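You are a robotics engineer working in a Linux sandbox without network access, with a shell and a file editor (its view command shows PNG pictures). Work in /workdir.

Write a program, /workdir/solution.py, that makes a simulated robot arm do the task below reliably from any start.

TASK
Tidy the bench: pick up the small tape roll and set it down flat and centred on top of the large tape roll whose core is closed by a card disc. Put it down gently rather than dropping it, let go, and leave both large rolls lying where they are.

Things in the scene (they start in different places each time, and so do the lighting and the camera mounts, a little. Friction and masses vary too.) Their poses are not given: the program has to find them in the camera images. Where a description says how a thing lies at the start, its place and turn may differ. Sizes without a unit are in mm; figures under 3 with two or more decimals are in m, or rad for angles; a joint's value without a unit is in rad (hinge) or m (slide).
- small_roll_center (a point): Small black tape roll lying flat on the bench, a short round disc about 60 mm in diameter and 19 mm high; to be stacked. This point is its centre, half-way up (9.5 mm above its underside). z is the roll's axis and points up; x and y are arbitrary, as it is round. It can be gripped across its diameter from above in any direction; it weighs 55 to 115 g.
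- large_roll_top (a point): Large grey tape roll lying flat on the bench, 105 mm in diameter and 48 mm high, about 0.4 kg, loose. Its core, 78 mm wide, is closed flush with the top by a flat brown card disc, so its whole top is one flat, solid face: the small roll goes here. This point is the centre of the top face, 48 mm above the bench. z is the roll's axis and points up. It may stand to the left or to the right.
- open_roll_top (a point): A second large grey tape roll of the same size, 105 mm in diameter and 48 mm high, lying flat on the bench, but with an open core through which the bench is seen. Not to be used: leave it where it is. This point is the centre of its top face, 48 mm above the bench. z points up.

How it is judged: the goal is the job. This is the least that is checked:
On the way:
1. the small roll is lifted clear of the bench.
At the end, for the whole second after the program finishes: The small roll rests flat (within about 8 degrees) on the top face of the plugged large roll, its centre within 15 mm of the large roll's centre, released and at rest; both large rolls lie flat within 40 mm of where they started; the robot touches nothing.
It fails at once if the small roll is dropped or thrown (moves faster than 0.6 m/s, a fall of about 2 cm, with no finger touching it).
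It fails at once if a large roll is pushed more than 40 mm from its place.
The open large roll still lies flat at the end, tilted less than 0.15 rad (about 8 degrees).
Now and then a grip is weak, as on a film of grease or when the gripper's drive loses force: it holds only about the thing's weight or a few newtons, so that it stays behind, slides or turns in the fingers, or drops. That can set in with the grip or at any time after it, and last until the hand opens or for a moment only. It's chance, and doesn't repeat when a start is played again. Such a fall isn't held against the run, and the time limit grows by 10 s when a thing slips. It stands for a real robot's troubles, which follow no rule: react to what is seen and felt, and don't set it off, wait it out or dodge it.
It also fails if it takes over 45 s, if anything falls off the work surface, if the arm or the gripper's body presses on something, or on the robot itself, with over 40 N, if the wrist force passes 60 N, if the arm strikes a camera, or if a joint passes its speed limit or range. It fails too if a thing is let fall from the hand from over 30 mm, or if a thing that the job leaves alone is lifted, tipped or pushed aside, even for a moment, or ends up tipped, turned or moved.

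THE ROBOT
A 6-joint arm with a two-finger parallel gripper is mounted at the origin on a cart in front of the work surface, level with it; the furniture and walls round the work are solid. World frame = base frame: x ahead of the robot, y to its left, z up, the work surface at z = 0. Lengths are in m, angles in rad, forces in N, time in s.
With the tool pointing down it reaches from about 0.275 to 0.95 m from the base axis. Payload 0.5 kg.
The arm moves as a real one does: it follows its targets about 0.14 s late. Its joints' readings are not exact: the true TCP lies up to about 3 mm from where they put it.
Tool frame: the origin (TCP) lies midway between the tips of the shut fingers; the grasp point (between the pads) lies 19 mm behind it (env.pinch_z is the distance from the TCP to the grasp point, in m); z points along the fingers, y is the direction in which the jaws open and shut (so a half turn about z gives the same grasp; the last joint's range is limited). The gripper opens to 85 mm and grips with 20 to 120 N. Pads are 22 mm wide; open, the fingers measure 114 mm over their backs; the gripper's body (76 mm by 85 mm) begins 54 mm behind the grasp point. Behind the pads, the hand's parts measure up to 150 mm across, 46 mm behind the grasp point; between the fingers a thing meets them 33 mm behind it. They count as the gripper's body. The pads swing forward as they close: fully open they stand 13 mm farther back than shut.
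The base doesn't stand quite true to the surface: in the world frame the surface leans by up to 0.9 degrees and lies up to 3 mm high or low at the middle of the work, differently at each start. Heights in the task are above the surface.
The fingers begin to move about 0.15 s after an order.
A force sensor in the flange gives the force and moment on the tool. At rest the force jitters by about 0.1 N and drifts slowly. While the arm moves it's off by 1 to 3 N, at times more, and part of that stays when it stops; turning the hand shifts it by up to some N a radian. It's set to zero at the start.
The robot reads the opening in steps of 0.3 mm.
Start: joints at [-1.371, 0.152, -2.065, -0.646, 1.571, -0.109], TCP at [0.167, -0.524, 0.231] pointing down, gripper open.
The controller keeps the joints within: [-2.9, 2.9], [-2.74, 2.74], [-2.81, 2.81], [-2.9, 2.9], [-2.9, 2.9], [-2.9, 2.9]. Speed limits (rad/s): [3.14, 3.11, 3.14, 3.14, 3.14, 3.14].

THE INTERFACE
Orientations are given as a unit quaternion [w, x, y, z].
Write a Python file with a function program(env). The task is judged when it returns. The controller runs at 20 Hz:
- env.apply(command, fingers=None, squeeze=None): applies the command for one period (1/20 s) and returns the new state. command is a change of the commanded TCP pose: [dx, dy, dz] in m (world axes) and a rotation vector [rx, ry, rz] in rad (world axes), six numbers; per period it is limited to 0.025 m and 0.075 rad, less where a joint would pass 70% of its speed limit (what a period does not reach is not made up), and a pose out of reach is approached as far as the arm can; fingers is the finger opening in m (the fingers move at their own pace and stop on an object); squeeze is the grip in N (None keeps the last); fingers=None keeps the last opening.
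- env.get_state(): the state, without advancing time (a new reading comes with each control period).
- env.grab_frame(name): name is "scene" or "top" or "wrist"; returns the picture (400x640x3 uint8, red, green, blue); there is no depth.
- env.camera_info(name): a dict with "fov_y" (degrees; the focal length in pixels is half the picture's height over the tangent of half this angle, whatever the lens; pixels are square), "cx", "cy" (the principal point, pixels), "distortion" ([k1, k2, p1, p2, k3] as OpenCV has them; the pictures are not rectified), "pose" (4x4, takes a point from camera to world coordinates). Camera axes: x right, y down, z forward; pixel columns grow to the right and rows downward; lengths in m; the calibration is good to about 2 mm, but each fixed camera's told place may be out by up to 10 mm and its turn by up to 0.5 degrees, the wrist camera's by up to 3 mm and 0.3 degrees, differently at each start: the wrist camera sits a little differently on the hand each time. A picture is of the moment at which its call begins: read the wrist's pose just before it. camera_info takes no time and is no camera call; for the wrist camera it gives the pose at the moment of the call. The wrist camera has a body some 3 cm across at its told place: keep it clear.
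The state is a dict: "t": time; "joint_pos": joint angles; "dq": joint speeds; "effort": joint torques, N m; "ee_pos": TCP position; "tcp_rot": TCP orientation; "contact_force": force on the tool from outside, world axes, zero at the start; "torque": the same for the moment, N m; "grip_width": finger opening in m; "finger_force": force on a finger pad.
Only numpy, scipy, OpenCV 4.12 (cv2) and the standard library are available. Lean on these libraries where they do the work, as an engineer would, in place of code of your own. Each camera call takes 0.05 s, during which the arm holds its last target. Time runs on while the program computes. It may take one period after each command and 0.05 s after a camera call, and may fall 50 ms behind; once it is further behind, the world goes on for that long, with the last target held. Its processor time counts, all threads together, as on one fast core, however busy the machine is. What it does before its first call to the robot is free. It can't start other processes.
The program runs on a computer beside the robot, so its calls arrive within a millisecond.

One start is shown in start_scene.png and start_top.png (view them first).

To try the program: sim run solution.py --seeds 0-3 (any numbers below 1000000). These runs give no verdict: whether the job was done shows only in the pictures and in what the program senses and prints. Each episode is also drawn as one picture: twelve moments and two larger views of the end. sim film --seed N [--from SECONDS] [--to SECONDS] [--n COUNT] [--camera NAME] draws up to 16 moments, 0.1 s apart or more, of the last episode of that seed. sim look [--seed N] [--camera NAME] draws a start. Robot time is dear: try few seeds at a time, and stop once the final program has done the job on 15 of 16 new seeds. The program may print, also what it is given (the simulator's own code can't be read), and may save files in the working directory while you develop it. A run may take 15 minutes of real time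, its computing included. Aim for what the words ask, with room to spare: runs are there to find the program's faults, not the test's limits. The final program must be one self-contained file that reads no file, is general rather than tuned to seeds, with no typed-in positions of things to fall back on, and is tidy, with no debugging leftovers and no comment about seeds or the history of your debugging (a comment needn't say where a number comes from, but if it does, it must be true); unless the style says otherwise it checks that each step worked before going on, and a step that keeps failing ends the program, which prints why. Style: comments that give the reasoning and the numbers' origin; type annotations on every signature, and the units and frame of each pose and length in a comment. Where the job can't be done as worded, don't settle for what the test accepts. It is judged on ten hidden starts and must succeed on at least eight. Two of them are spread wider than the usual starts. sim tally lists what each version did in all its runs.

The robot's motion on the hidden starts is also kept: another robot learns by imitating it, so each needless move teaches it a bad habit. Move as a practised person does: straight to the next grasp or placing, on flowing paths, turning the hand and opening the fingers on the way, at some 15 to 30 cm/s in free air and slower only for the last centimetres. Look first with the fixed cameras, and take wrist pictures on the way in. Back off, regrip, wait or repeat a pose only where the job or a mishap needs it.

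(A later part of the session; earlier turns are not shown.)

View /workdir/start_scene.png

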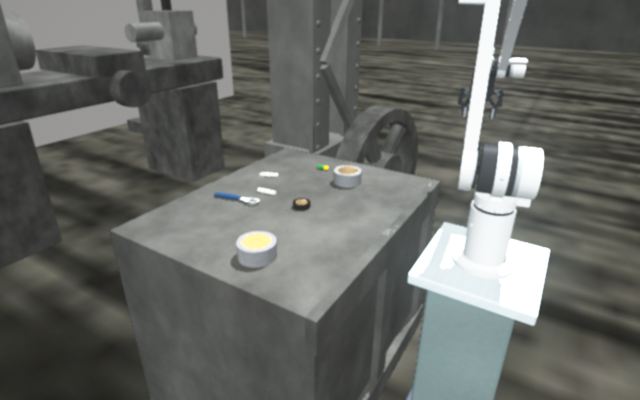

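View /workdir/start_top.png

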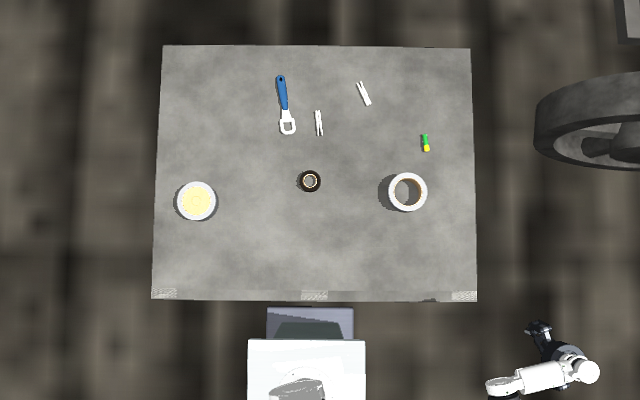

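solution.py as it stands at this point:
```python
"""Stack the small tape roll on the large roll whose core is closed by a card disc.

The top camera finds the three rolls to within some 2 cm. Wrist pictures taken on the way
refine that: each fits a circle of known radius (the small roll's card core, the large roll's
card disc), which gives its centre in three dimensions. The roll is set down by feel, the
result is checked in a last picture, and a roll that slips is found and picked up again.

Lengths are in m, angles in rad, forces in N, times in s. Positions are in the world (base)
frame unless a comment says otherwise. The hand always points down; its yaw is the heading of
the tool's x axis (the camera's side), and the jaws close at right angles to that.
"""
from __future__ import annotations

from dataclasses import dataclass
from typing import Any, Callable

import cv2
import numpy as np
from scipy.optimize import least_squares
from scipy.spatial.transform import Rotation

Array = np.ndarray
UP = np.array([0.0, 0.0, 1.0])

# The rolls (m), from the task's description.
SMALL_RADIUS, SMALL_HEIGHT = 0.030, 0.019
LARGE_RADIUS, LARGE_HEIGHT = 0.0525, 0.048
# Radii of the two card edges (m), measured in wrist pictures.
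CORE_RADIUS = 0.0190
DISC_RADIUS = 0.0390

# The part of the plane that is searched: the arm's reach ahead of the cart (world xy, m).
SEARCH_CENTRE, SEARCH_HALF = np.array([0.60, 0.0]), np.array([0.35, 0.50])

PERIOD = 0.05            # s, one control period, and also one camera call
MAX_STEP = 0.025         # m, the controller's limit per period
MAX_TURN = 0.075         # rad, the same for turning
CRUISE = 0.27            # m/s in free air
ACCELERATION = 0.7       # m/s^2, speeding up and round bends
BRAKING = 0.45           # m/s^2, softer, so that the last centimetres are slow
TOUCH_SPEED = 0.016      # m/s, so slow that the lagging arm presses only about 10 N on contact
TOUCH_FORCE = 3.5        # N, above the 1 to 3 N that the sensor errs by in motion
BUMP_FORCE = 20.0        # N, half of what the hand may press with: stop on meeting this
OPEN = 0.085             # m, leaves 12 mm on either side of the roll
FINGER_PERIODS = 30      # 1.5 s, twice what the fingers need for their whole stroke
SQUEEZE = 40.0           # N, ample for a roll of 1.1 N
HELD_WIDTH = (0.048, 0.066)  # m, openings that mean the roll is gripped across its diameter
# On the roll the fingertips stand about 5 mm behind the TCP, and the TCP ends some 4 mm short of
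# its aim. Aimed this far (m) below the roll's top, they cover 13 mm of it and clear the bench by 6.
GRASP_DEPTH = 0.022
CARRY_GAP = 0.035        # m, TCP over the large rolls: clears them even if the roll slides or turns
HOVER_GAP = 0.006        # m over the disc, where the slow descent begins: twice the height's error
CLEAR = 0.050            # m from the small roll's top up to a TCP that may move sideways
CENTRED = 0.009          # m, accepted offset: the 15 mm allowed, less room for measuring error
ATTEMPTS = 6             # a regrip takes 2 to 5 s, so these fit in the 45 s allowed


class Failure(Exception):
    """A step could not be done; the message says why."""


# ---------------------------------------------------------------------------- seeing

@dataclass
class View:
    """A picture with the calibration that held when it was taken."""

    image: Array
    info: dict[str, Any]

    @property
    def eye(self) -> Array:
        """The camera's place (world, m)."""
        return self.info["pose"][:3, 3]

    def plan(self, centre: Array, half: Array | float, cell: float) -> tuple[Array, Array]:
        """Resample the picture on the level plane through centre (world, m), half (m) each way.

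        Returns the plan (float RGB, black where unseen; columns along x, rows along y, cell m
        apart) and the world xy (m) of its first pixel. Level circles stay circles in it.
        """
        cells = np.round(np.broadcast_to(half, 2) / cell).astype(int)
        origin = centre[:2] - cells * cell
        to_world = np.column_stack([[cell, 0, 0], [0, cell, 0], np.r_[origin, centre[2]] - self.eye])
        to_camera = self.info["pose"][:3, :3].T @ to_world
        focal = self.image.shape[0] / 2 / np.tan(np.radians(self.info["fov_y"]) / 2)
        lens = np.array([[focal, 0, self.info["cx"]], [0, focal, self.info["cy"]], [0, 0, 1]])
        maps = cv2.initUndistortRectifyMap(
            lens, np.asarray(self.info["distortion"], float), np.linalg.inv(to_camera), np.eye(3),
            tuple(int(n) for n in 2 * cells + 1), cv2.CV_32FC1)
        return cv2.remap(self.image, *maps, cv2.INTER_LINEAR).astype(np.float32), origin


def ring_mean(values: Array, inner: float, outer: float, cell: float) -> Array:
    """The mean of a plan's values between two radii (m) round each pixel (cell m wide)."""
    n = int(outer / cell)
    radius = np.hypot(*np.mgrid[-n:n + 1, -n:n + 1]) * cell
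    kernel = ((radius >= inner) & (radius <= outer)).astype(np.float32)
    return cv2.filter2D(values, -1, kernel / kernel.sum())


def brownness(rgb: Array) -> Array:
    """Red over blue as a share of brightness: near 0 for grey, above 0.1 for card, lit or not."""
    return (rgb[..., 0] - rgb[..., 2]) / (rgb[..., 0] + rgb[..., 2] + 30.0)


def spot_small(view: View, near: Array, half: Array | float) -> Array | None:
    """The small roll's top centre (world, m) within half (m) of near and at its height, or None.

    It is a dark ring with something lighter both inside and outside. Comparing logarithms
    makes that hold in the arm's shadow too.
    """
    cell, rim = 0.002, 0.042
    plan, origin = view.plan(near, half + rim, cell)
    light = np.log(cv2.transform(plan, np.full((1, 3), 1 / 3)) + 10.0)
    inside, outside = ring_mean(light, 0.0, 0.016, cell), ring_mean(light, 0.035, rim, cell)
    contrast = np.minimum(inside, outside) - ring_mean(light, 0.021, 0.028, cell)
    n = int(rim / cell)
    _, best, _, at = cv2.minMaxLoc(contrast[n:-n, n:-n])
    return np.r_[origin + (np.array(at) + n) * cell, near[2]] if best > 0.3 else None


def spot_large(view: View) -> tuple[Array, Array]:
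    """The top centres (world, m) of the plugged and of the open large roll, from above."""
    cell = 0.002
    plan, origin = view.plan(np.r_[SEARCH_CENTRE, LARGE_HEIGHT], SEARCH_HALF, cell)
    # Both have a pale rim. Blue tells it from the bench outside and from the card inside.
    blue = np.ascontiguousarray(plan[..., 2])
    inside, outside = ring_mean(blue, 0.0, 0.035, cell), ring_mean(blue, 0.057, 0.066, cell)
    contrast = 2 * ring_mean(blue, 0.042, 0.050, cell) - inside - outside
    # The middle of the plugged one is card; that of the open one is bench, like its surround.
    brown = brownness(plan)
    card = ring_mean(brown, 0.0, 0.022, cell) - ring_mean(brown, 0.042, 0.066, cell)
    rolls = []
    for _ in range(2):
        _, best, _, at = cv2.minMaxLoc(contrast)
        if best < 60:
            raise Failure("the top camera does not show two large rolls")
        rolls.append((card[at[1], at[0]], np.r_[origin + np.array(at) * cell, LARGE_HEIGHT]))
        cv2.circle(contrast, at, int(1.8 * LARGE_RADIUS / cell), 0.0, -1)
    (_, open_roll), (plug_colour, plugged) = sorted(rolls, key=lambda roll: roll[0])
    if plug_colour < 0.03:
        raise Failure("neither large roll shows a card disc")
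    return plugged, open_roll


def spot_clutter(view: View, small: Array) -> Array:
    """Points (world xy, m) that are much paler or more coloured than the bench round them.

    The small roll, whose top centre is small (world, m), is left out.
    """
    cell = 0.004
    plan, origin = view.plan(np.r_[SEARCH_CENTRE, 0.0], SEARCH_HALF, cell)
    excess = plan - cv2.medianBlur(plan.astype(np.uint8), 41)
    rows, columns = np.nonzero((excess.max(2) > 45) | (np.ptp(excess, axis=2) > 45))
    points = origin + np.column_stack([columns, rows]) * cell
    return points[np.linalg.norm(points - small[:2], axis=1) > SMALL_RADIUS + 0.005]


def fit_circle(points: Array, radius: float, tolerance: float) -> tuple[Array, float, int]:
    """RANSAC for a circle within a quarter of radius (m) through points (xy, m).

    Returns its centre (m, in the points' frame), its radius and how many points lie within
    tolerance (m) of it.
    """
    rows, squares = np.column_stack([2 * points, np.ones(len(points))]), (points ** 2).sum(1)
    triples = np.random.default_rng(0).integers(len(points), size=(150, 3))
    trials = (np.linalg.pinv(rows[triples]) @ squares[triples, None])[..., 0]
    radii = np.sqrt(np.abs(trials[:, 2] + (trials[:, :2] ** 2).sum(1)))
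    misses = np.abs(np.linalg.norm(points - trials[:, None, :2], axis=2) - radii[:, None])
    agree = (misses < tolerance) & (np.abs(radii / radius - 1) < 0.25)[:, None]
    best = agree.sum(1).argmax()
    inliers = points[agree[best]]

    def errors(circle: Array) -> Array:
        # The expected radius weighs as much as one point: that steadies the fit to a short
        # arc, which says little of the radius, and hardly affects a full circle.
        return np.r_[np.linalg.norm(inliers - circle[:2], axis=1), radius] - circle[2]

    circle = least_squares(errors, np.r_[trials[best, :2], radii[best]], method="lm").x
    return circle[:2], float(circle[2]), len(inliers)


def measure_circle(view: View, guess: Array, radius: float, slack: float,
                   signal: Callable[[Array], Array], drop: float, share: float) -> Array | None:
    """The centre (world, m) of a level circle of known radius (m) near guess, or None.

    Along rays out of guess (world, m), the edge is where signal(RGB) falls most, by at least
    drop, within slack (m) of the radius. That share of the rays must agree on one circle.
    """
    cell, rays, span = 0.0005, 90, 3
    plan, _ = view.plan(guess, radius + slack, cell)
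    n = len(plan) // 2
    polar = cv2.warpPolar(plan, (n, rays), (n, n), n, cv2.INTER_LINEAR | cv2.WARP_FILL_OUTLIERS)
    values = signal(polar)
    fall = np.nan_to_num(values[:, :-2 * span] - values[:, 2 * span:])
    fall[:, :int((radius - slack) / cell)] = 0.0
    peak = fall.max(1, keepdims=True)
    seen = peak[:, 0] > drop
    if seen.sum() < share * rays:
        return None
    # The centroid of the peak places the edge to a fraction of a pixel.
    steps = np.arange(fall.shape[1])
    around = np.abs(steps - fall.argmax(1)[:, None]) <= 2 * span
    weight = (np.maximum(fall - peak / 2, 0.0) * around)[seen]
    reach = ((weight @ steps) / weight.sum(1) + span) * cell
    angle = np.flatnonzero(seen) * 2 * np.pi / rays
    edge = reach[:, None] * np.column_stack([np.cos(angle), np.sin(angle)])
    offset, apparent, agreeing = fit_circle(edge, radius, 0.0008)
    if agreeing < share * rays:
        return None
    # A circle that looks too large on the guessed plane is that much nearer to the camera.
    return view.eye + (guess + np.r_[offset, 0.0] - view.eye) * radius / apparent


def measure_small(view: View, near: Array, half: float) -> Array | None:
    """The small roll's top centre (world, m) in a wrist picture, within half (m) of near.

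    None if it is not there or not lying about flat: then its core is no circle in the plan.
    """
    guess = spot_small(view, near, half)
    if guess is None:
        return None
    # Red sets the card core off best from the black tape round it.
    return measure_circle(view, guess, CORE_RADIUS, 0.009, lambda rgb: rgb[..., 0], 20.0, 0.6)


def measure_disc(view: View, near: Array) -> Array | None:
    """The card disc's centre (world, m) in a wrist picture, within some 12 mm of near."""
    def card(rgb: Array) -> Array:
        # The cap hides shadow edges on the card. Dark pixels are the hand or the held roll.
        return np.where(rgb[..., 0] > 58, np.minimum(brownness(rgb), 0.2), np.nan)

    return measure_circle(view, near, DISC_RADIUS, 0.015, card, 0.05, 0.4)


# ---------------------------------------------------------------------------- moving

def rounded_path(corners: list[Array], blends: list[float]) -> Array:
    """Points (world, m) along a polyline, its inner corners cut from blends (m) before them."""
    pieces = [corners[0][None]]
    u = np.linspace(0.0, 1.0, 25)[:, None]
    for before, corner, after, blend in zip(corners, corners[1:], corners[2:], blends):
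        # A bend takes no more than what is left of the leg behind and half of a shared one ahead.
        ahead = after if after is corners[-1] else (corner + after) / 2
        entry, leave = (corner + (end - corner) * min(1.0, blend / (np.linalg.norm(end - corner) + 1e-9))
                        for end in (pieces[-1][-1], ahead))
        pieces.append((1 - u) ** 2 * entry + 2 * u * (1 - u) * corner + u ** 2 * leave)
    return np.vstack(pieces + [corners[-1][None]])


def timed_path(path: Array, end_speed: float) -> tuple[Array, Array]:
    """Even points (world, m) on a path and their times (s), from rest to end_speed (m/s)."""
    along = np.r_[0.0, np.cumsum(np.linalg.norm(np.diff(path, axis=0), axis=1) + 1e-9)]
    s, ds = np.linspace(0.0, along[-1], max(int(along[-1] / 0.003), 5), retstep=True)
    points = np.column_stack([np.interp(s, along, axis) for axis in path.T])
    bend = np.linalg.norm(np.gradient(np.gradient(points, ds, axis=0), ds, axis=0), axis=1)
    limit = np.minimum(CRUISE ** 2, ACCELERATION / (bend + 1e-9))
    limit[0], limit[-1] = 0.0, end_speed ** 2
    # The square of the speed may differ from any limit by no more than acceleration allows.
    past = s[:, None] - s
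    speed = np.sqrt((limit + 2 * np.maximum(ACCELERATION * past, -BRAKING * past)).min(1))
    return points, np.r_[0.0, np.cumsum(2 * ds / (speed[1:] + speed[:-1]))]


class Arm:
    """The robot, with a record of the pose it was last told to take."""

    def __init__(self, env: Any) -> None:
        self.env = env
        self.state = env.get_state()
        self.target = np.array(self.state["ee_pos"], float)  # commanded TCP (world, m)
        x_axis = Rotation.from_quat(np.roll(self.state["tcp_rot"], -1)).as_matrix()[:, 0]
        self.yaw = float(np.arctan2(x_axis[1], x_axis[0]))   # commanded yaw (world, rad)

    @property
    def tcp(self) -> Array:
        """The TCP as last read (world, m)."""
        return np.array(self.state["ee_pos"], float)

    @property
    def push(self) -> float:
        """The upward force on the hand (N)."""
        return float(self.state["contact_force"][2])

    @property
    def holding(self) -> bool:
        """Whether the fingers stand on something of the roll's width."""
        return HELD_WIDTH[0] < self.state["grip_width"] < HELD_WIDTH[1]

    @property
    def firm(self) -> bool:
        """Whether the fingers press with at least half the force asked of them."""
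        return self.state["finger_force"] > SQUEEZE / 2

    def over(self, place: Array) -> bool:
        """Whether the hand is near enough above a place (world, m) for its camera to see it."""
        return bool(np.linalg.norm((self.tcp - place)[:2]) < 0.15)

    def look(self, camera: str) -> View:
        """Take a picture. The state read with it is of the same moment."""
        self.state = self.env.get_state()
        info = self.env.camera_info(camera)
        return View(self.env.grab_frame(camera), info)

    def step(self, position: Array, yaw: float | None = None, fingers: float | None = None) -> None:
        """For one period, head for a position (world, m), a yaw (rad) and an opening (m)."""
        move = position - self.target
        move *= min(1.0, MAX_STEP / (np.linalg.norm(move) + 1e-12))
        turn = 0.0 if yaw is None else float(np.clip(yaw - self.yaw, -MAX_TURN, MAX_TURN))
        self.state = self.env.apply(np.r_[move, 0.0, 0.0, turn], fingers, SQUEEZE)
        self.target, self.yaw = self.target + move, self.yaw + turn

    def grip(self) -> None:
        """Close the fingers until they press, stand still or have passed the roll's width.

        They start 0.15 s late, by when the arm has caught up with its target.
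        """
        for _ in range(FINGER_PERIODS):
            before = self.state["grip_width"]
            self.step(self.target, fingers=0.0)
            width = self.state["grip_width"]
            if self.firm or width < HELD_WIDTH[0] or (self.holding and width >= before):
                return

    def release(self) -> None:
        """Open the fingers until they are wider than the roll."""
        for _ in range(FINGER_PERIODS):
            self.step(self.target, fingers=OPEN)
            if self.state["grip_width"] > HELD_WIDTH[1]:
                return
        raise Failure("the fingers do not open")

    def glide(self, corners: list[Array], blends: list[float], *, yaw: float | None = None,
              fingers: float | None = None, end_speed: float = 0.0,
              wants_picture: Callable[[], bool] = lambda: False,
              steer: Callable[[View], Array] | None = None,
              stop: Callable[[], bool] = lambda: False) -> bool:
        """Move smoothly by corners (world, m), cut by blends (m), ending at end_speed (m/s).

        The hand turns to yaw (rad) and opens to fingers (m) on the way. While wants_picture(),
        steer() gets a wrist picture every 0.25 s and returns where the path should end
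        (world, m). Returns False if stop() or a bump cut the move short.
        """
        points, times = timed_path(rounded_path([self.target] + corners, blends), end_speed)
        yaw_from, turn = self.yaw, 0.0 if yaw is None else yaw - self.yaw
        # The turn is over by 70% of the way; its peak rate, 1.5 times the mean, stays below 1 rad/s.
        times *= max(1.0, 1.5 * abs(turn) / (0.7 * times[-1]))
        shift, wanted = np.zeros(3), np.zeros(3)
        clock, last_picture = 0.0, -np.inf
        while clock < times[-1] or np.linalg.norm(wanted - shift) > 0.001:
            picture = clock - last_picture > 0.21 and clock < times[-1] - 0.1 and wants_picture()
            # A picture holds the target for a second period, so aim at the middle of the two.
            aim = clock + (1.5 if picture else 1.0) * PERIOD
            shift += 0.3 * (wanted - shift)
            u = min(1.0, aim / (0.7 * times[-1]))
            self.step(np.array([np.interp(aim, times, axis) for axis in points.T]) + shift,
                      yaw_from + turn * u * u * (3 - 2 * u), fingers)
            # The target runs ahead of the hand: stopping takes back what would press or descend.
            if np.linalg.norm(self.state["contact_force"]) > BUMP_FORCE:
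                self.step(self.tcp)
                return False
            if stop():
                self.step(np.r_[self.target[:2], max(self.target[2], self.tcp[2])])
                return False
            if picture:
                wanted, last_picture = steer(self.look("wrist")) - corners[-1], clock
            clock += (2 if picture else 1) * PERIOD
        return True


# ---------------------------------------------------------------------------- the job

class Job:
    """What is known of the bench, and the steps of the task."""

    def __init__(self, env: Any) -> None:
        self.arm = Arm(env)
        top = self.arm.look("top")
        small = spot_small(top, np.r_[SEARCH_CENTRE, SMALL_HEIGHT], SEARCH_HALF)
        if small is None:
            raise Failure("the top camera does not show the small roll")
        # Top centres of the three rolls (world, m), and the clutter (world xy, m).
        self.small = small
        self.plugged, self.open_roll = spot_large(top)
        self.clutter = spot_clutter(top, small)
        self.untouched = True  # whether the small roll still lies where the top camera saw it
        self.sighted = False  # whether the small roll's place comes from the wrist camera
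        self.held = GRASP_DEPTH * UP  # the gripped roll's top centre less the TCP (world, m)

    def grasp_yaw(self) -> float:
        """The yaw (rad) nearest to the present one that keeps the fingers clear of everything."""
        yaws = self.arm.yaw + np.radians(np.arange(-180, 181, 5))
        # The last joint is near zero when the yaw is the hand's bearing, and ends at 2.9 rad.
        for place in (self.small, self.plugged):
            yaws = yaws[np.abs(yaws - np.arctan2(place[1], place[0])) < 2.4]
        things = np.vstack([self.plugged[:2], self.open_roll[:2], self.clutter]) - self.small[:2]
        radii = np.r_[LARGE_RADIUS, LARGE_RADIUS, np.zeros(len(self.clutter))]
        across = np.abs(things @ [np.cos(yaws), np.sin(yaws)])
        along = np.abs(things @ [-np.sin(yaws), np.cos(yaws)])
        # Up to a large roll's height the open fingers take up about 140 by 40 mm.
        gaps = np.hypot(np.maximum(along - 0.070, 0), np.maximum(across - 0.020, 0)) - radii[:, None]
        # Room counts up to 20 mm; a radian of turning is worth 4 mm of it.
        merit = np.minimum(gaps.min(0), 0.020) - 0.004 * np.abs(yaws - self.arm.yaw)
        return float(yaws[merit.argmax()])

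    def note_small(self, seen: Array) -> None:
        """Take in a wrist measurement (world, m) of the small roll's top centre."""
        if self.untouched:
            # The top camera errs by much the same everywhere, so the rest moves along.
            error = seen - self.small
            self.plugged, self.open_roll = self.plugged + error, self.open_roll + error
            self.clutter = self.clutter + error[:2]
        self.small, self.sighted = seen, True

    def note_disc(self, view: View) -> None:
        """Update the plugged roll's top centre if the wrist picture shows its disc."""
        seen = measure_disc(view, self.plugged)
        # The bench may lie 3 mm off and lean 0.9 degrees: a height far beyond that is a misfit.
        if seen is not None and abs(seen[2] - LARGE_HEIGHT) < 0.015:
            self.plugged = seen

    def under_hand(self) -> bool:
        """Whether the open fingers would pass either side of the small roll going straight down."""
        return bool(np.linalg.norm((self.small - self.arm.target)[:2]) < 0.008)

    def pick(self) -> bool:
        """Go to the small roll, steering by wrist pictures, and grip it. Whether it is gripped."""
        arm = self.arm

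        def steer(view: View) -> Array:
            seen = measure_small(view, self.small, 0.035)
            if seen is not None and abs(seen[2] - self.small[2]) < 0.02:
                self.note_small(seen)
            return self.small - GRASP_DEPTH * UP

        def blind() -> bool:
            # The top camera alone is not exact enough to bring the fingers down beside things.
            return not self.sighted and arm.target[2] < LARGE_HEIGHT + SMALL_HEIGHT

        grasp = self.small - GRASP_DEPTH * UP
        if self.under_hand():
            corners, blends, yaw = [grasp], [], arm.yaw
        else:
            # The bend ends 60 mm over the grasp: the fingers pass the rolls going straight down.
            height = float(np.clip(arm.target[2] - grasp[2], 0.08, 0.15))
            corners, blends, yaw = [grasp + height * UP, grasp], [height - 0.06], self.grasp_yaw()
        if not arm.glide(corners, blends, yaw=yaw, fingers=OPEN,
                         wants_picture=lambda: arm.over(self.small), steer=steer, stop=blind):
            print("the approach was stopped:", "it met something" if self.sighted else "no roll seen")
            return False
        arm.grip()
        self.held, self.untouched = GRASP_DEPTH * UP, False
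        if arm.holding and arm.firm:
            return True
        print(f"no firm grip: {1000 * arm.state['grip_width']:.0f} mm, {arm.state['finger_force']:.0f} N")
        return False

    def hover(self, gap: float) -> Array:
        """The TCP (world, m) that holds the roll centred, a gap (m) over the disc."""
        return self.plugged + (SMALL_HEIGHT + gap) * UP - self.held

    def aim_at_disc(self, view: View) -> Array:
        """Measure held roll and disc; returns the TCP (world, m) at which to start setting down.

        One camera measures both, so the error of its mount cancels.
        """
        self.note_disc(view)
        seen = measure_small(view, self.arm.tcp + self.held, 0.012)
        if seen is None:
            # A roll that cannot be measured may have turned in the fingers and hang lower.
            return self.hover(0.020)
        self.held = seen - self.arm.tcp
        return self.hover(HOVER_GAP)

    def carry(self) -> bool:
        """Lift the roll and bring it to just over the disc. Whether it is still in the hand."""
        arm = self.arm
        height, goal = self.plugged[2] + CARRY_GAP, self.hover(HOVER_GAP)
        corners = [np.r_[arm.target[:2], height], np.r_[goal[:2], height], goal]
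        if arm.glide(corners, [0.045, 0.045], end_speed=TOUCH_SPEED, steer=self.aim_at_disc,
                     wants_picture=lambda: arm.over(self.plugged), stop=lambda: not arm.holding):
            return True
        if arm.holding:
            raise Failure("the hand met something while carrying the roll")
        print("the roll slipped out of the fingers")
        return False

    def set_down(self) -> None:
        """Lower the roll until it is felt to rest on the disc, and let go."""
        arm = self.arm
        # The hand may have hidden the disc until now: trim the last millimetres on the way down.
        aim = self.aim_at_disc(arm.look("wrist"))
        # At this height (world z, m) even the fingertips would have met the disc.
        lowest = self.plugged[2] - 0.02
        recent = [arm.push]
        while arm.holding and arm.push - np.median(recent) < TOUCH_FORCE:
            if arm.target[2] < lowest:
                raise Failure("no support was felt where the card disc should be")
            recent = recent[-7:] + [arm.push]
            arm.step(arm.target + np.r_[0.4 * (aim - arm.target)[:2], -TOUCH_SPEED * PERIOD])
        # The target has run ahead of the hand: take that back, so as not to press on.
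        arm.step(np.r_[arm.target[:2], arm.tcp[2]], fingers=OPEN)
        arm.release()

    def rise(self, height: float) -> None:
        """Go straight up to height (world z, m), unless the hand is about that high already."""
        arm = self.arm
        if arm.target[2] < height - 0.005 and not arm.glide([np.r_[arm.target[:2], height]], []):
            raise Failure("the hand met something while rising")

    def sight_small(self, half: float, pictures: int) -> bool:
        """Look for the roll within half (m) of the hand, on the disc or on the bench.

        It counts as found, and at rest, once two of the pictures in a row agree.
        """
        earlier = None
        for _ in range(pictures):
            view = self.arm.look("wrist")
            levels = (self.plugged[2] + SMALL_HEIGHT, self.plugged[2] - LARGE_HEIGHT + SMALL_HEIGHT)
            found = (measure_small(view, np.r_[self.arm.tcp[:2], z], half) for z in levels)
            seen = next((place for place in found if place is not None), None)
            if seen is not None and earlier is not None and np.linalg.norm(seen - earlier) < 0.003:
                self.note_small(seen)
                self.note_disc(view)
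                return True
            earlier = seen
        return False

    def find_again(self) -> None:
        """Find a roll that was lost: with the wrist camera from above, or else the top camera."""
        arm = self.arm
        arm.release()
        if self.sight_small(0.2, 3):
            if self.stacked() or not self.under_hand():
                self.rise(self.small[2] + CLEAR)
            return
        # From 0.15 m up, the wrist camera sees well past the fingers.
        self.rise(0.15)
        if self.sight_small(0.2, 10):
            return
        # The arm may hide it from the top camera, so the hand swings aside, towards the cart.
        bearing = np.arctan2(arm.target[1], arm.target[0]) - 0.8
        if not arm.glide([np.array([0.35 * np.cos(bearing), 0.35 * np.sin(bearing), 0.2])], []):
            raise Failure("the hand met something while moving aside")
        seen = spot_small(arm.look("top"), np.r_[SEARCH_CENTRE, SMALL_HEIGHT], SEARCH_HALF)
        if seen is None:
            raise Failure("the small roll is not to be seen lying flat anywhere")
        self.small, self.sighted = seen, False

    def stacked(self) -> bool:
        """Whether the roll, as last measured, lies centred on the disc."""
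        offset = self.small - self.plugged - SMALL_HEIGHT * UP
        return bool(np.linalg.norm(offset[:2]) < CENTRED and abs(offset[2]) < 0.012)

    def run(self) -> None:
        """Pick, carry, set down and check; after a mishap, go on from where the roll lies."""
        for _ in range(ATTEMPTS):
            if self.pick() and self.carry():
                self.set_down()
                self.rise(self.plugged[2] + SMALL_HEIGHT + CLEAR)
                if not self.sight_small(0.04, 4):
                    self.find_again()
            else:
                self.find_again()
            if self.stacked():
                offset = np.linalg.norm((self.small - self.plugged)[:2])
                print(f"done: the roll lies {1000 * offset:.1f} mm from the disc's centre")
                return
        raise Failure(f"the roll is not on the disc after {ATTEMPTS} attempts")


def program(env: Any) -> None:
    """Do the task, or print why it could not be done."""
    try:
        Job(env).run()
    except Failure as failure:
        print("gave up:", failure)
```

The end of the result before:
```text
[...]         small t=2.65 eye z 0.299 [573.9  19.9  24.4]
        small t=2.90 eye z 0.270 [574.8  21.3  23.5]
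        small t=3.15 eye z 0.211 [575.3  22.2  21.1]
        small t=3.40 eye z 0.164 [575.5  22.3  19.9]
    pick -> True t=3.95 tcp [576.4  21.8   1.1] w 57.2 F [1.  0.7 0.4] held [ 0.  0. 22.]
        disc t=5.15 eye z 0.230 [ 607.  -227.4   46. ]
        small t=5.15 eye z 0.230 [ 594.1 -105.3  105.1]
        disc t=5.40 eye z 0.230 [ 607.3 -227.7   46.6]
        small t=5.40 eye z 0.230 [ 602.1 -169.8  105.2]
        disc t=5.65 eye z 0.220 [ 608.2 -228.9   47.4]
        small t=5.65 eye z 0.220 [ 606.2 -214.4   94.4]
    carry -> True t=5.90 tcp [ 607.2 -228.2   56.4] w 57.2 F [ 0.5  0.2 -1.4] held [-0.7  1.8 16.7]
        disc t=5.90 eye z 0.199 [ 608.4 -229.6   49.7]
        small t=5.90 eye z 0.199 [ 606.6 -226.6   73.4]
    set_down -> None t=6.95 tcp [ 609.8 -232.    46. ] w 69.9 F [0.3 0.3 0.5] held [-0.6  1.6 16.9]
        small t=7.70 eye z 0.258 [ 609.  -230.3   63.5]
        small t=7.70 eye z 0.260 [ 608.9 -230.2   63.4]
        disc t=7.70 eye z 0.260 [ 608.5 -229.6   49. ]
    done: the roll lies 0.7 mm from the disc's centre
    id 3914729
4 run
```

```bash
cd /workdir; sed -n 1,56p solution.py; sed -n '/^# -* moving/,$p' solution.py; awk 'length>104' solution.py
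```

```text
"""Stack the small tape roll on the large roll whose core is closed by a card disc.

The top camera finds the three rolls to within some 2 cm. Wrist pictures taken on the way
refine that: each fits a circle of known radius (the small roll's card core, the large roll's
card disc), which gives its centre in three dimensions. The roll is set down by feel, the
result is checked in a last picture, and a roll that slips is found and picked up again.

Lengths are in m, angles in rad, forces in N, times in s. Positions are in the world (base)
frame unless a comment says otherwise. The hand always points down; its yaw is the heading of
the tool's x axis (the camera's side), and the jaws close at right angles to that.
"""
from __future__ import annotations

from dataclasses import dataclass
from typing import Any, Callable

import cv2
import numpy as np
from scipy.optimize import least_squares
from scipy.spatial.transform import Rotation

Array = np.ndarray
UP = np.array([0.0, 0.0, 1.0])

# The rolls (m), from the task's description.
SMALL_RADIUS, SMALL_HEIGHT = 0.030, 0.019
LARGE_RADIUS, LARGE_HEIGHT = 0.0525, 0.048
# Radii of the two card edges (m), measured in wrist pictures.
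CORE_RADIUS = 0.0190
DISC_RADIUS = 0.0390

# The part of the plane that is searched: the arm's reach ahead of the cart (world xy, m).
SEARCH_CENTRE, SEARCH_HALF = np.array([0.60, 0.0]), np.array([0.35, 0.50])

PERIOD = 0.05            # s, one control period, and also one camera call
MAX_STEP = 0.025         # m, the controller's limit per period
MAX_TURN = 0.075         # rad, the same for turning
CRUISE = 0.27            # m/s in free air
ACCELERATION = 0.7       # m/s^2, speeding up and round bends
BRAKING = 0.45           # m/s^2, softer, so that the last centimetres are slow
TOUCH_SPEED = 0.016      # m/s, so slow that the lagging arm presses only about 10 N on contact
TOUCH_FORCE = 3.5        # N, above the 1 to 3 N that the sensor errs by in motion
BUMP_FORCE = 20.0        # N, half of what the hand may press with: stop on meeting this
OPEN = 0.085             # m, leaves 12 mm on either side of the roll
FINGER_PERIODS = 30      # 1.5 s, twice what the fingers need for their whole stroke
SQUEEZE = 40.0           # N, ample for a roll of 1.1 N
HELD_WIDTH = (0.048, 0.066)  # m, openings that mean the roll is gripped across its diameter
# On the roll the fingertips stand about 5 mm behind the TCP, and the TCP ends some 4 mm short of
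# its aim. Aimed this far (m) below the roll's top, they cover 13 mm of it and clear the bench by 6.
GRASP_DEPTH = 0.022
CARRY_GAP = 0.035        # m, TCP over the large rolls: clears them even if the roll slides or turns
HOVER_GAP = 0.006        # m over the disc, where the slow descent begins: twice the height's error
CLEAR = 0.050            # m from the small roll's top up to a TCP that may move sideways
CENTRED = 0.009          # m, accepted offset: the 15 mm allowed, less room for measuring error
ATTEMPTS = 6             # a regrip takes 2 to 5 s, so these fit in the 45 s allowed

# ---------------------------------------------------------------------------- moving

def rounded_path(corners: list[Array], blends: list[float]) -> Array:
    """Points (world, m) along a polyline, its inner corners cut from blends (m) before them."""
    pieces = [corners[0][None]]
    u = np.linspace(0.0, 1.0, 25)[:, None]
    for before, corner, after, blend in zip(corners, corners[1:], corners[2:], blends):
        # A bend takes no more than what is left of the leg behind and half of a shared one ahead.
        ahead = after if after is corners[-1] else (corner + after) / 2
        entry, leave = (corner + (end - corner) * min(1.0, blend / (np.linalg.norm(end - corner) + 1e-9))
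                        for end in (pieces[-1][-1], ahead))
        pieces.append((1 - u) ** 2 * entry + 2 * u * (1 - u) * corner + u ** 2 * leave)
    return np.vstack(pieces + [corners[-1][None]])


def timed_path(path: Array, end_speed: float) -> tuple[Array, Array]:
    """Even points (world, m) on a path and their times (s), from rest to end_speed (m/s)."""
    along = np.r_[0.0, np.cumsum(np.linalg.norm(np.diff(path, axis=0), axis=1) + 1e-9)]
    s, ds = np.linspace(0.0, along[-1], max(int(along[-1] / 0.003), 5), retstep=True)
    points = np.column_stack([np.interp(s, along, axis) for axis in path.T])
    bend = np.linalg.norm(np.gradient(np.gradient(points, ds, axis=0), ds, axis=0), axis=1)
    limit = np.minimum(CRUISE ** 2, ACCELERATION / (bend + 1e-9))
    limit[0], limit[-1] = 0.0, end_speed ** 2
    # The square of the speed may differ from any limit by no more than acceleration allows.
    past = s[:, None] - s
    speed = np.sqrt((limit + 2 * np.maximum(ACCELERATION * past, -BRAKING * past)).min(1))
    return points, np.r_[0.0, np.cumsum(2 * ds / (speed[1:] + speed[:-1]))]


class Arm:
    """The robot, with a record of the pose it was last told to take."""

    def __init__(self, env: Any) -> None:
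        self.env = env
        self.state = env.get_state()
        self.target = np.array(self.state["ee_pos"], float)  # commanded TCP (world, m)
        x_axis = Rotation.from_quat(np.roll(self.state["tcp_rot"], -1)).as_matrix()[:, 0]
        self.yaw = float(np.arctan2(x_axis[1], x_axis[0]))   # commanded yaw (world, rad)

    @property
    def tcp(self) -> Array:
        """The TCP as last read (world, m)."""
        return np.array(self.state["ee_pos"], float)

    @property
    def push(self) -> float:
        """The upward force on the hand (N)."""
        return float(self.state["contact_force"][2])

    @property
    def holding(self) -> bool:
        """Whether the fingers stand on something of the roll's width."""
        return HELD_WIDTH[0] < self.state["grip_width"] < HELD_WIDTH[1]

    @property
    def firm(self) -> bool:
        """Whether the fingers press with at least half the force asked of them."""
        return self.state["finger_force"] > SQUEEZE / 2

    def over(self, place: Array) -> bool:
        """Whether the hand is near enough above a place (world, m) for its camera to see it."""
        return bool(np.linalg.norm((self.tcp - place)[:2]) < 0.15)

    def look(self, camera: str) -> View:
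        """Take a picture. The state read with it is of the same moment."""
        self.state = self.env.get_state()
        info = self.env.camera_info(camera)
        return View(self.env.grab_frame(camera), info)

    def step(self, position: Array, yaw: float | None = None, fingers: float | None = None) -> None:
        """For one period, head for a position (world, m), a yaw (rad) and an opening (m)."""
        move = position - self.target
        move *= min(1.0, MAX_STEP / (np.linalg.norm(move) + 1e-12))
        turn = 0.0 if yaw is None else float(np.clip(yaw - self.yaw, -MAX_TURN, MAX_TURN))
        self.state = self.env.apply(np.r_[move, 0.0, 0.0, turn], fingers, SQUEEZE)
        self.target, self.yaw = self.target + move, self.yaw + turn

    def grip(self) -> None:
        """Close the fingers until they press, stand still or have passed the roll's width.

        They start 0.15 s late, by when the arm has caught up with its target.
        """
        for _ in range(FINGER_PERIODS):
            before = self.state["grip_width"]
            self.step(self.target, fingers=0.0)
            width = self.state["grip_width"]
            if self.firm or width < HELD_WIDTH[0] or (self.holding and width >= before):
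                return

    def release(self) -> None:
        """Open the fingers until they are wider than the roll."""
        for _ in range(FINGER_PERIODS):
            self.step(self.target, fingers=OPEN)
            if self.state["grip_width"] > HELD_WIDTH[1]:
                return
        raise Failure("the fingers do not open")

    def glide(self, corners: list[Array], blends: list[float], *, yaw: float | None = None,
              fingers: float | None = None, end_speed: float = 0.0,
              wants_picture: Callable[[], bool] = lambda: False,
              steer: Callable[[View], Array] | None = None,
              stop: Callable[[], bool] = lambda: False) -> bool:
        """Move smoothly by corners (world, m), cut by blends (m), ending at end_speed (m/s).

        The hand turns to yaw (rad) and opens to fingers (m) on the way. While wants_picture(),
        steer() gets a wrist picture every 0.25 s and returns where the path should end
        (world, m). Returns False if stop() or a bump cut the move short.
        """
        points, times = timed_path(rounded_path([self.target] + corners, blends), end_speed)
        yaw_from, turn = self.yaw, 0.0 if yaw is None else yaw - self.yaw
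        # The turn is over by 70% of the way; its peak rate, 1.5 times the mean, stays below 1 rad/s.
        times *= max(1.0, 1.5 * abs(turn) / (0.7 * times[-1]))
        shift, wanted = np.zeros(3), np.zeros(3)
        clock, last_picture = 0.0, -np.inf
        while clock < times[-1] or np.linalg.norm(wanted - shift) > 0.001:
            picture = clock - last_picture > 0.21 and clock < times[-1] - 0.1 and wants_picture()
            # A picture holds the target for a second period, so aim at the middle of the two.
            aim = clock + (1.5 if picture else 1.0) * PERIOD
            shift += 0.3 * (wanted - shift)
            u = min(1.0, aim / (0.7 * times[-1]))
            self.step(np.array([np.interp(aim, times, axis) for axis in points.T]) + shift,
                      yaw_from + turn * u * u * (3 - 2 * u), fingers)
            # The target runs ahead of the hand: stopping takes back what would press or descend.
            if np.linalg.norm(self.state["contact_force"]) > BUMP_FORCE:
                self.step(self.tcp)
                return False
            if stop():
                self.step(np.r_[self.target[:2], max(self.target[2], self.tcp[2])])
                return False
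            if picture:
                wanted, last_picture = steer(self.look("wrist")) - corners[-1], clock
            clock += (2 if picture else 1) * PERIOD
        return True


# ---------------------------------------------------------------------------- the job

class Job:
    """What is known of the bench, and the steps of the task."""

    def __init__(self, env: Any) -> None:
        self.arm = Arm(env)
        top = self.arm.look("top")
        small = spot_small(top, np.r_[SEARCH_CENTRE, SMALL_HEIGHT], SEARCH_HALF)
        if small is None:
            raise Failure("the top camera does not show the small roll")
        # Top centres of the three rolls (world, m), and the clutter (world xy, m).
        self.small = small
        self.plugged, self.open_roll = spot_large(top)
        self.clutter = spot_clutter(top, small)
        self.untouched = True  # whether the small roll still lies where the top camera saw it
        self.sighted = False  # whether the small roll's place comes from the wrist camera
        self.held = GRASP_DEPTH * UP  # the gripped roll's top centre less the TCP (world, m)

    def grasp_yaw(self) -> float:
        """The yaw (rad) nearest to the present one that keeps the fingers clear of everything."""
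        yaws = self.arm.yaw + np.radians(np.arange(-180, 181, 5))
        # The last joint is near zero when the yaw is the hand's bearing, and ends at 2.9 rad.
        for place in (self.small, self.plugged):
            yaws = yaws[np.abs(yaws - np.arctan2(place[1], place[0])) < 2.4]
        things = np.vstack([self.plugged[:2], self.open_roll[:2], self.clutter]) - self.small[:2]
        radii = np.r_[LARGE_RADIUS, LARGE_RADIUS, np.zeros(len(self.clutter))]
        across = np.abs(things @ [np.cos(yaws), np.sin(yaws)])
        along = np.abs(things @ [-np.sin(yaws), np.cos(yaws)])
        # Up to a large roll's height the open fingers take up about 140 by 40 mm.
        gaps = np.hypot(np.maximum(along - 0.070, 0), np.maximum(across - 0.020, 0)) - radii[:, None]
        # Room counts up to 20 mm; a radian of turning is worth 4 mm of it.
        merit = np.minimum(gaps.min(0), 0.020) - 0.004 * np.abs(yaws - self.arm.yaw)
        return float(yaws[merit.argmax()])

    def note_small(self, seen: Array) -> None:
        """Take in a wrist measurement (world, m) of the small roll's top centre."""
        if self.untouched:
            # The top camera errs by much the same everywhere, so the rest moves along.
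            error = seen - self.small
            self.plugged, self.open_roll = self.plugged + error, self.open_roll + error
            self.clutter = self.clutter + error[:2]
        self.small, self.sighted = seen, True

    def note_disc(self, view: View) -> None:
        """Update the plugged roll's top centre if the wrist picture shows its disc."""
        seen = measure_disc(view, self.plugged)
        # The bench may lie 3 mm off and lean 0.9 degrees: a height far beyond that is a misfit.
        if seen is not None and abs(seen[2] - LARGE_HEIGHT) < 0.015:
            self.plugged = seen

    def under_hand(self) -> bool:
        """Whether the open fingers would pass either side of the small roll going straight down."""
        return bool(np.linalg.norm((self.small - self.arm.target)[:2]) < 0.008)

    def pick(self) -> bool:
        """Go to the small roll, steering by wrist pictures, and grip it. Whether it is gripped."""
        arm = self.arm

        def steer(view: View) -> Array:
            seen = measure_small(view, self.small, 0.035)
            if seen is not None and abs(seen[2] - self.small[2]) < 0.02:
                self.note_small(seen)
            return self.small - GRASP_DEPTH * UP

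        def blind() -> bool:
            # The top camera alone is not exact enough to bring the fingers down beside things.
            return not self.sighted and arm.target[2] < LARGE_HEIGHT + SMALL_HEIGHT

        grasp = self.small - GRASP_DEPTH * UP
        if self.under_hand():
            corners, blends, yaw = [grasp], [], arm.yaw
        else:
            # The bend ends 60 mm over the grasp: the fingers pass the rolls going straight down.
            height = float(np.clip(arm.target[2] - grasp[2], 0.08, 0.15))
            corners, blends, yaw = [grasp + height * UP, grasp], [height - 0.06], self.grasp_yaw()
        if not arm.glide(corners, blends, yaw=yaw, fingers=OPEN,
                         wants_picture=lambda: arm.over(self.small), steer=steer, stop=blind):
            print("the approach was stopped:", "it met something" if self.sighted else "no roll seen")
            return False
        arm.grip()
        self.held, self.untouched = GRASP_DEPTH * UP, False
        if arm.holding and arm.firm:
            return True
        print(f"no firm grip: {1000 * arm.state['grip_width']:.0f} mm, {arm.state['finger_force']:.0f} N")
        return False

    def hover(self, gap: float) -> Array:
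        """The TCP (world, m) that holds the roll centred, a gap (m) over the disc."""
        return self.plugged + (SMALL_HEIGHT + gap) * UP - self.held

    def aim_at_disc(self, view: View) -> Array:
        """Measure held roll and disc; returns the TCP (world, m) at which to start setting down.

        One camera measures both, so the error of its mount cancels.
        """
        self.note_disc(view)
        seen = measure_small(view, self.arm.tcp + self.held, 0.012)
        if seen is None:
            # A roll that cannot be measured may have turned in the fingers and hang lower.
            return self.hover(0.020)
        self.held = seen - self.arm.tcp
        return self.hover(HOVER_GAP)

    def carry(self) -> bool:
        """Lift the roll and bring it to just over the disc. Whether it is still in the hand."""
        arm = self.arm
        height, goal = self.plugged[2] + CARRY_GAP, self.hover(HOVER_GAP)
        corners = [np.r_[arm.target[:2], height], np.r_[goal[:2], height], goal]
        if arm.glide(corners, [0.045, 0.045], end_speed=TOUCH_SPEED, steer=self.aim_at_disc,
                     wants_picture=lambda: arm.over(self.plugged), stop=lambda: not arm.holding):
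            return True
        if arm.holding:
            raise Failure("the hand met something while carrying the roll")
        print("the roll slipped out of the fingers")
        return False

    def set_down(self) -> None:
        """Lower the roll until it is felt to rest on the disc, and let go."""
        arm = self.arm
        # The hand may have hidden the disc until now: trim the last millimetres on the way down.
        aim = self.aim_at_disc(arm.look("wrist"))
        # At this height (world z, m) even the fingertips would have met the disc.
        lowest = self.plugged[2] - 0.02
        recent = [arm.push]
        while arm.holding and arm.push - np.median(recent) < TOUCH_FORCE:
            if arm.target[2] < lowest:
                raise Failure("no support was felt where the card disc should be")
            recent = recent[-7:] + [arm.push]
            arm.step(arm.target + np.r_[0.4 * (aim - arm.target)[:2], -TOUCH_SPEED * PERIOD])
        # The target has run ahead of the hand: take that back, so as not to press on.
        arm.step(np.r_[arm.target[:2], arm.tcp[2]], fingers=OPEN)
        arm.release()

    def rise(self, height: float) -> None:
        """Go straight up to height (world z, m), unless the hand is about that high already."""
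        arm = self.arm
        if arm.target[2] < height - 0.005 and not arm.glide([np.r_[arm.target[:2], height]], []):
            raise Failure("the hand met something while rising")

    def sight_small(self, half: float, pictures: int) -> bool:
        """Look for the roll within half (m) of the hand, on the disc or on the bench.

        It counts as found, and at rest, once two of the pictures in a row agree.
        """
        earlier = None
        for _ in range(pictures):
            view = self.arm.look("wrist")
            levels = (self.plugged[2] + SMALL_HEIGHT, self.plugged[2] - LARGE_HEIGHT + SMALL_HEIGHT)
            found = (measure_small(view, np.r_[self.arm.tcp[:2], z], half) for z in levels)
            seen = next((place for place in found if place is not None), None)
            if seen is not None and earlier is not None and np.linalg.norm(seen - earlier) < 0.003:
                self.note_small(seen)
                self.note_disc(view)
                return True
            earlier = seen
        return False

    def find_again(self) -> None:
        """Find a roll that was lost: with the wrist camera from above, or else the top camera."""
        arm = self.arm
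        arm.release()
        if self.sight_small(0.2, 3):
            if self.stacked() or not self.under_hand():
                self.rise(self.small[2] + CLEAR)
            return
        # From 0.15 m up, the wrist camera sees well past the fingers.
        self.rise(0.15)
        if self.sight_small(0.2, 10):
            return
        # The arm may hide it from the top camera, so the hand swings aside, towards the cart.
        bearing = np.arctan2(arm.target[1], arm.target[0]) - 0.8
        if not arm.glide([np.array([0.35 * np.cos(bearing), 0.35 * np.sin(bearing), 0.2])], []):
            raise Failure("the hand met something while moving aside")
        seen = spot_small(arm.look("top"), np.r_[SEARCH_CENTRE, SMALL_HEIGHT], SEARCH_HALF)
        if seen is None:
            raise Failure("the small roll is not to be seen lying flat anywhere")
        self.small, self.sighted = seen, False

    def stacked(self) -> bool:
        """Whether the roll, as last measured, lies centred on the disc."""
        offset = self.small - self.plugged - SMALL_HEIGHT * UP
        return bool(np.linalg.norm(offset[:2]) < CENTRED and abs(offset[2]) < 0.012)

    def run(self) -> None:
        """Pick, carry, set down and check; after a mishap, go on from where the roll lies."""
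        for _ in range(ATTEMPTS):
            if self.pick() and self.carry():
                self.set_down()
                self.rise(self.plugged[2] + SMALL_HEIGHT + CLEAR)
                if not self.sight_small(0.04, 4):
                    self.find_again()
            else:
                self.find_again()
            if self.stacked():
                offset = np.linalg.norm((self.small - self.plugged)[:2])
                print(f"done: the roll lies {1000 * offset:.1f} mm from the disc's centre")
                return
        raise Failure(f"the roll is not on the disc after {ATTEMPTS} attempts")


def program(env: Any) -> None:
    """Do the task, or print why it could not be done."""
    try:
        Job(env).run()
    except Failure as failure:
        print("gave up:", failure)
        entry, leave = (corner + (end - corner) * min(1.0, blend / (np.linalg.norm(end - corner) + 1e-9))
        print(f"no firm grip: {1000 * arm.state['grip_width']:.0f} mm, {arm.state['finger_force']:.0f} N")
```

```bash
cd /workdir; python3 - <<'E'
s=open('solution.py').read()
def rep(a,b):
    global s
    assert s.count(a)==1,a
    s=s.replace(a,b)
rep('''# Radii of the two card edges (m), measured in wrist pictures.
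CORE_RADIUS = 0.0190
DISC_RADIUS = 0.0390
''','''DISC_RADIUS = 0.039
# The outer radius (m) of the small roll's card core, measured in wrist pictures.
CORE_RADIUS = 0.019
''')
rep('''    for before, corner, after, blend in zip(corners, corners[1:], corners[2:], blends):''','''    for corner, after, blend in zip(corners[1:], corners[2:], blends):''')
rep('''        entry, leave = (corner + (end - corner) * min(1.0, blend / (np.linalg.norm(end - corner) + 1e-9))
                        for end in (pieces[-1][-1], ahead))
''','''        entry, leave = (corner + leg * min(1.0, blend / (np.linalg.norm(leg) + 1e-9))
                        for leg in (pieces[-1][-1] - corner, ahead - corner))
''')
rep('''        print(f"no firm grip: {1000 * arm.state['grip_width']:.0f} mm, {arm.state['finger_force']:.0f} N")''',
'''        width, force = arm.state["grip_width"], arm.state["finger_force"]
        print(f"no firm grip: the fingers stand at {1000 * width:.0f} mm with {force:.0f} N")''')
rep('''        yaws = self.arm.yaw + np.radians''','''        if self.small[2] > LARGE_HEIGHT:
            return self.arm.yaw  # on top of a large roll it stands clear of everything
        yaws = self.arm.yaw + np.radians''')
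rep('''        # Room counts up to''','''        if gaps.min(0).max() < 0:
            raise Failure("there is no room for the fingers round the small roll")
        # Room counts up to''')
rep("# The square of the speed may differ from any limit by no more than acceleration allows.","# Squared speeds: each limit also bounds the speed before it (braking) and after it.")
rep("def measure_disc(view: View, near: Array) -> Array | None:\n    \"\"\"The card disc's centre (world, m) in a wrist picture, within some 12 mm of near.\"\"\"","def measure_disc(view: View, near: Array) -> Array | None:\n    \"\"\"The card disc's centre (world, m) in a wrist picture, close to near (world, m), or None.\"\"\"")
open('solution.py','w').write(s)
E
sim run solution.py --seeds 2000-2007 | grep -v printed
```

```text
seed 2000: ran (9.2 s)
  peaks (forces smoothed over 0.04 s; joint_speed as a share of its limit): {'wrist_N': 6.13, 'joint_speed': 0.24}
    done: the roll lies 1.3 mm from the disc's centre
seed 2001: ran (8.1 s)
  peaks (forces smoothed over 0.04 s; joint_speed as a share of its limit): {'wrist_N': 5.36, 'joint_speed': 0.22}
    done: the roll lies 1.5 mm from the disc's centre
seed 2002: ran (9.85 s)
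  peaks (forces smoothed over 0.04 s; joint_speed as a share of its limit): {'wrist_N': 6.95, 'joint_speed': 0.23}
    done: the roll lies 1.4 mm from the disc's centre
seed 2003: ran (9.1 s, 0.05 s of it while the program computed)
  peaks (forces smoothed over 0.04 s; joint_speed as a share of its limit): {'wrist_N': 8.02, 'joint_speed': 0.32}
    done: the roll lies 1.3 mm from the disc's centre
seed 2004: ran (9.1 s)
  peaks (forces smoothed over 0.04 s; joint_speed as a share of its limit): {'wrist_N': 7.11, 'joint_speed': 0.21}
    done: the roll lies 1.5 mm from the disc's centre
seed 2005: ran (9.25 s)
  peaks (forces smoothed over 0.04 s; joint_speed as a share of its limit): {'wrist_N': 8.93, 'joint_speed': 0.22}
    done: the roll lies 1.2 mm from the disc's centre
seed 2006: ran (9.05 s, 0.05 s of it while the program computed)
  peaks (forces smoothed over 0.04 s; joint_speed as a share of its limit): {'wrist_N': 7.02, 'joint_speed': 0.25}
    done: the roll lies 1.0 mm from the disc's centre
seed 2007: ran (8.85 s)
  peaks (forces smoothed over 0.04 s; joint_speed as a share of its limit): {'wrist_N': 8.83, 'joint_speed': 0.21}
    done: the roll lies 1.1 mm from the disc's centre
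seed 2000 drawn, picture: /workdir/pics/film_51_2000.png
seed 2001 drawn, picture: /workdir/pics/film_51_2001.png
seed 2002 drawn, picture: /workdir/pics/film_51_2002.png
seed 2003 drawn, picture: /workdir/pics/film_51_2003.png
seed 2004 drawn, picture: /workdir/pics/film_51_2004.png
seed 2005 drawn, picture: /workdir/pics/film_51_2005.png
seed 2006 drawn, picture: /workdir/pics/film_51_2006.png
seed 2007 drawn, picture: /workdir/pics/film_51_2007.png
8 run
```

```bash
cd /workdir; sim run solution.py --seeds 2008-2015 | grep -v -e printed -e drawn; python3 - <<'E'
import cv2,glob,numpy as np
ims=[]
for s in range(2000,2016):
    im=cv2.imread(glob.glob('pics/film_*_%d.png'%s)[0])[675:]
    ims.append(cv2.convertScaleAbs(np.hstack([im[130:340,190:400],cv2.resize(im[40:360,690:1110],(275,210))]),alpha=1.5))
cv2.imwrite('w.png',np.vstack([np.hstack(ims[i:i+4]) for i in range(0,16,4)]))
E
sim tally
```

View /workdir/w.png

```text
seed 2008: ran (9.45 s)
  peaks (forces smoothed over 0.04 s; joint_speed as a share of its limit): {'wrist_N': 6.25, 'joint_speed': 0.2}
    done: the roll lies 1.2 mm from the disc's centre
seed 2009: ran (9.35 s)
  peaks (forces smoothed over 0.04 s; joint_speed as a share of its limit): {'wrist_N': 8.57, 'joint_speed': 0.29}
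    done: the roll lies 1.1 mm from the disc's centre
seed 2010: ran (9.1 s)
  peaks (forces smoothed over 0.04 s; joint_speed as a share of its limit): {'wrist_N': 7.56, 'joint_speed': 0.23}
    done: the roll lies 1.0 mm from the disc's centre
seed 2011: ran (11.05 s)
  peaks (forces smoothed over 0.04 s; joint_speed as a share of its limit): {'wrist_N': 7.24, 'joint_speed': 0.25}
    the roll slipped out of the fingers
    done: the roll lies 1.4 mm from the disc's centre
seed 2012: ran (8.6 s)
  peaks (forces smoothed over 0.04 s; joint_speed as a share of its limit): {'wrist_N': 8.62, 'joint_speed': 0.25}
    done: the roll lies 2.2 mm from the disc's centre
seed 2013: ran (8.05 s)
  peaks (forces smoothed over 0.04 s; joint_speed as a share of its limit): {'wrist_N': 9.53, 'joint_speed': 0.32}
    done: the roll lies 1.3 mm from the disc's centre
seed 2014: ran (8.9 s)
  peaks (forces smoothed over 0.04 s; joint_speed as a share of its limit): {'wrist_N': 9.31, 'joint_speed': 0.22}
    done: the roll lies 0.6 mm from the disc's centre
seed 2015: ran (9.25 s)
  peaks (forces smoothed over 0.04 s; joint_speed as a share of its limit): {'wrist_N': 7.33, 'joint_speed': 0.25}
    done: the roll lies 1.3 mm from the disc's centre
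8 run
versions 1-2: 12 runs
version 3, probe.py: 1 runs, on seeds 3; peak wrist force 15 N, highest fall 0 mm, largest shift of a thing to be left alone 0 mm
version 4, dbg.py: 3 runs, on seeds 0-2; peak wrist force 10 N, highest fall 0 mm, largest shift of a thing to be left alone 0 mm
version 5, dbg.py: 8 runs, on seeds 3-10; peak wrist force 18 N, highest fall 0 mm, largest shift of a thing to be left alone 0 mm
version 6, a.py: 1 runs, on seeds 2; peak wrist force 7 N, highest fall 0 mm, largest shift of a thing to be left alone 0 mm
version 7, b.py: 2 runs, on seeds 4-5; peak wrist force 10 N, highest fall 63 mm, largest shift of a thing to be left alone 2 mm
version 8, a.py: 1 runs, on seeds 2; peak wrist force 7 N, highest fall 0 mm, largest shift of a thing to be left alone 0 mm
version 9, c.py: 2 runs, on seeds 5,7; peak wrist force 11 N, highest fall 23 mm, largest shift of a thing to be left alone 1 mm
version 10, d.py: 2 runs, on seeds 2,7; peak wrist force 7 N, highest fall 24 mm, largest shift of a thing to be left alone 0 mm
version 11, dbg.py: 6 runs, on seeds 103,113,123,133,142,151; peak wrist force 9 N, highest fall 0 mm, largest shift of a thing to be left alone 0 mm
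version 12, b.py: 1 runs, on seeds 4; peak wrist force 9 N, highest fall 68 mm, largest shift of a thing to be left alone 0 mm
version 13, dbg.py: 4 runs, on seeds 103,113,134,144; peak wrist force 9 N, highest fall 0 mm, largest shift of a thing to be left alone 0 mm
version 14, solution.py as it stands: 16 runs, on seeds 2000-2015; peak wrist force 10 N, highest fall 0 mm, largest shift of a thing to be left alone 0 mm
```

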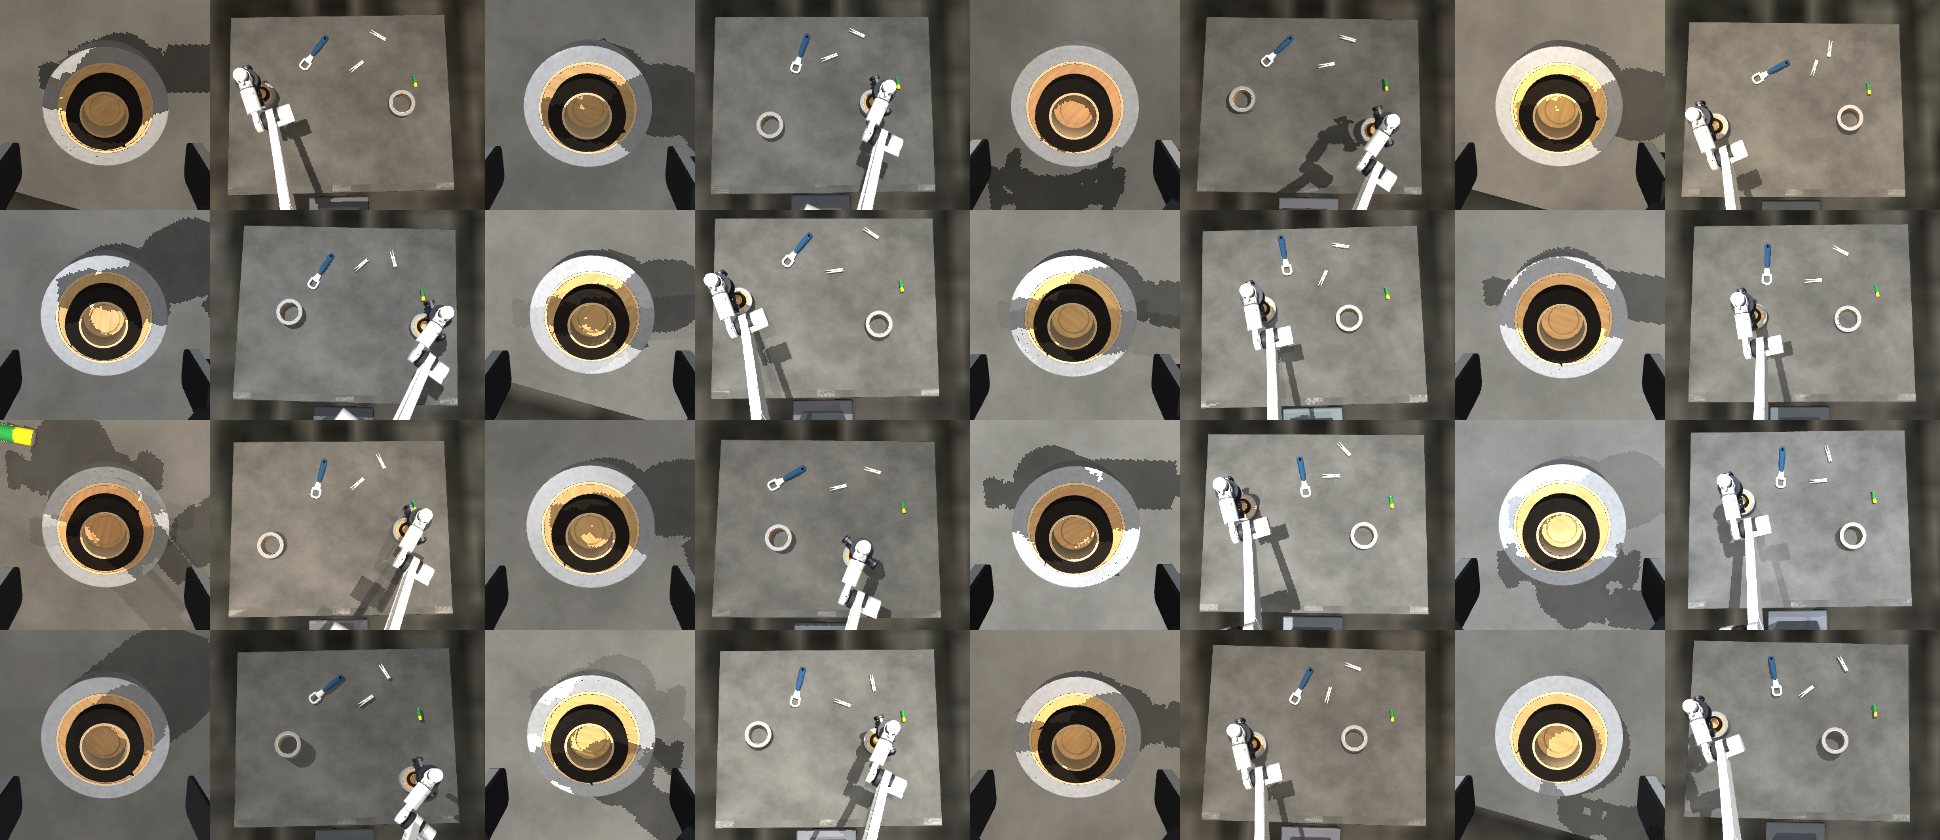

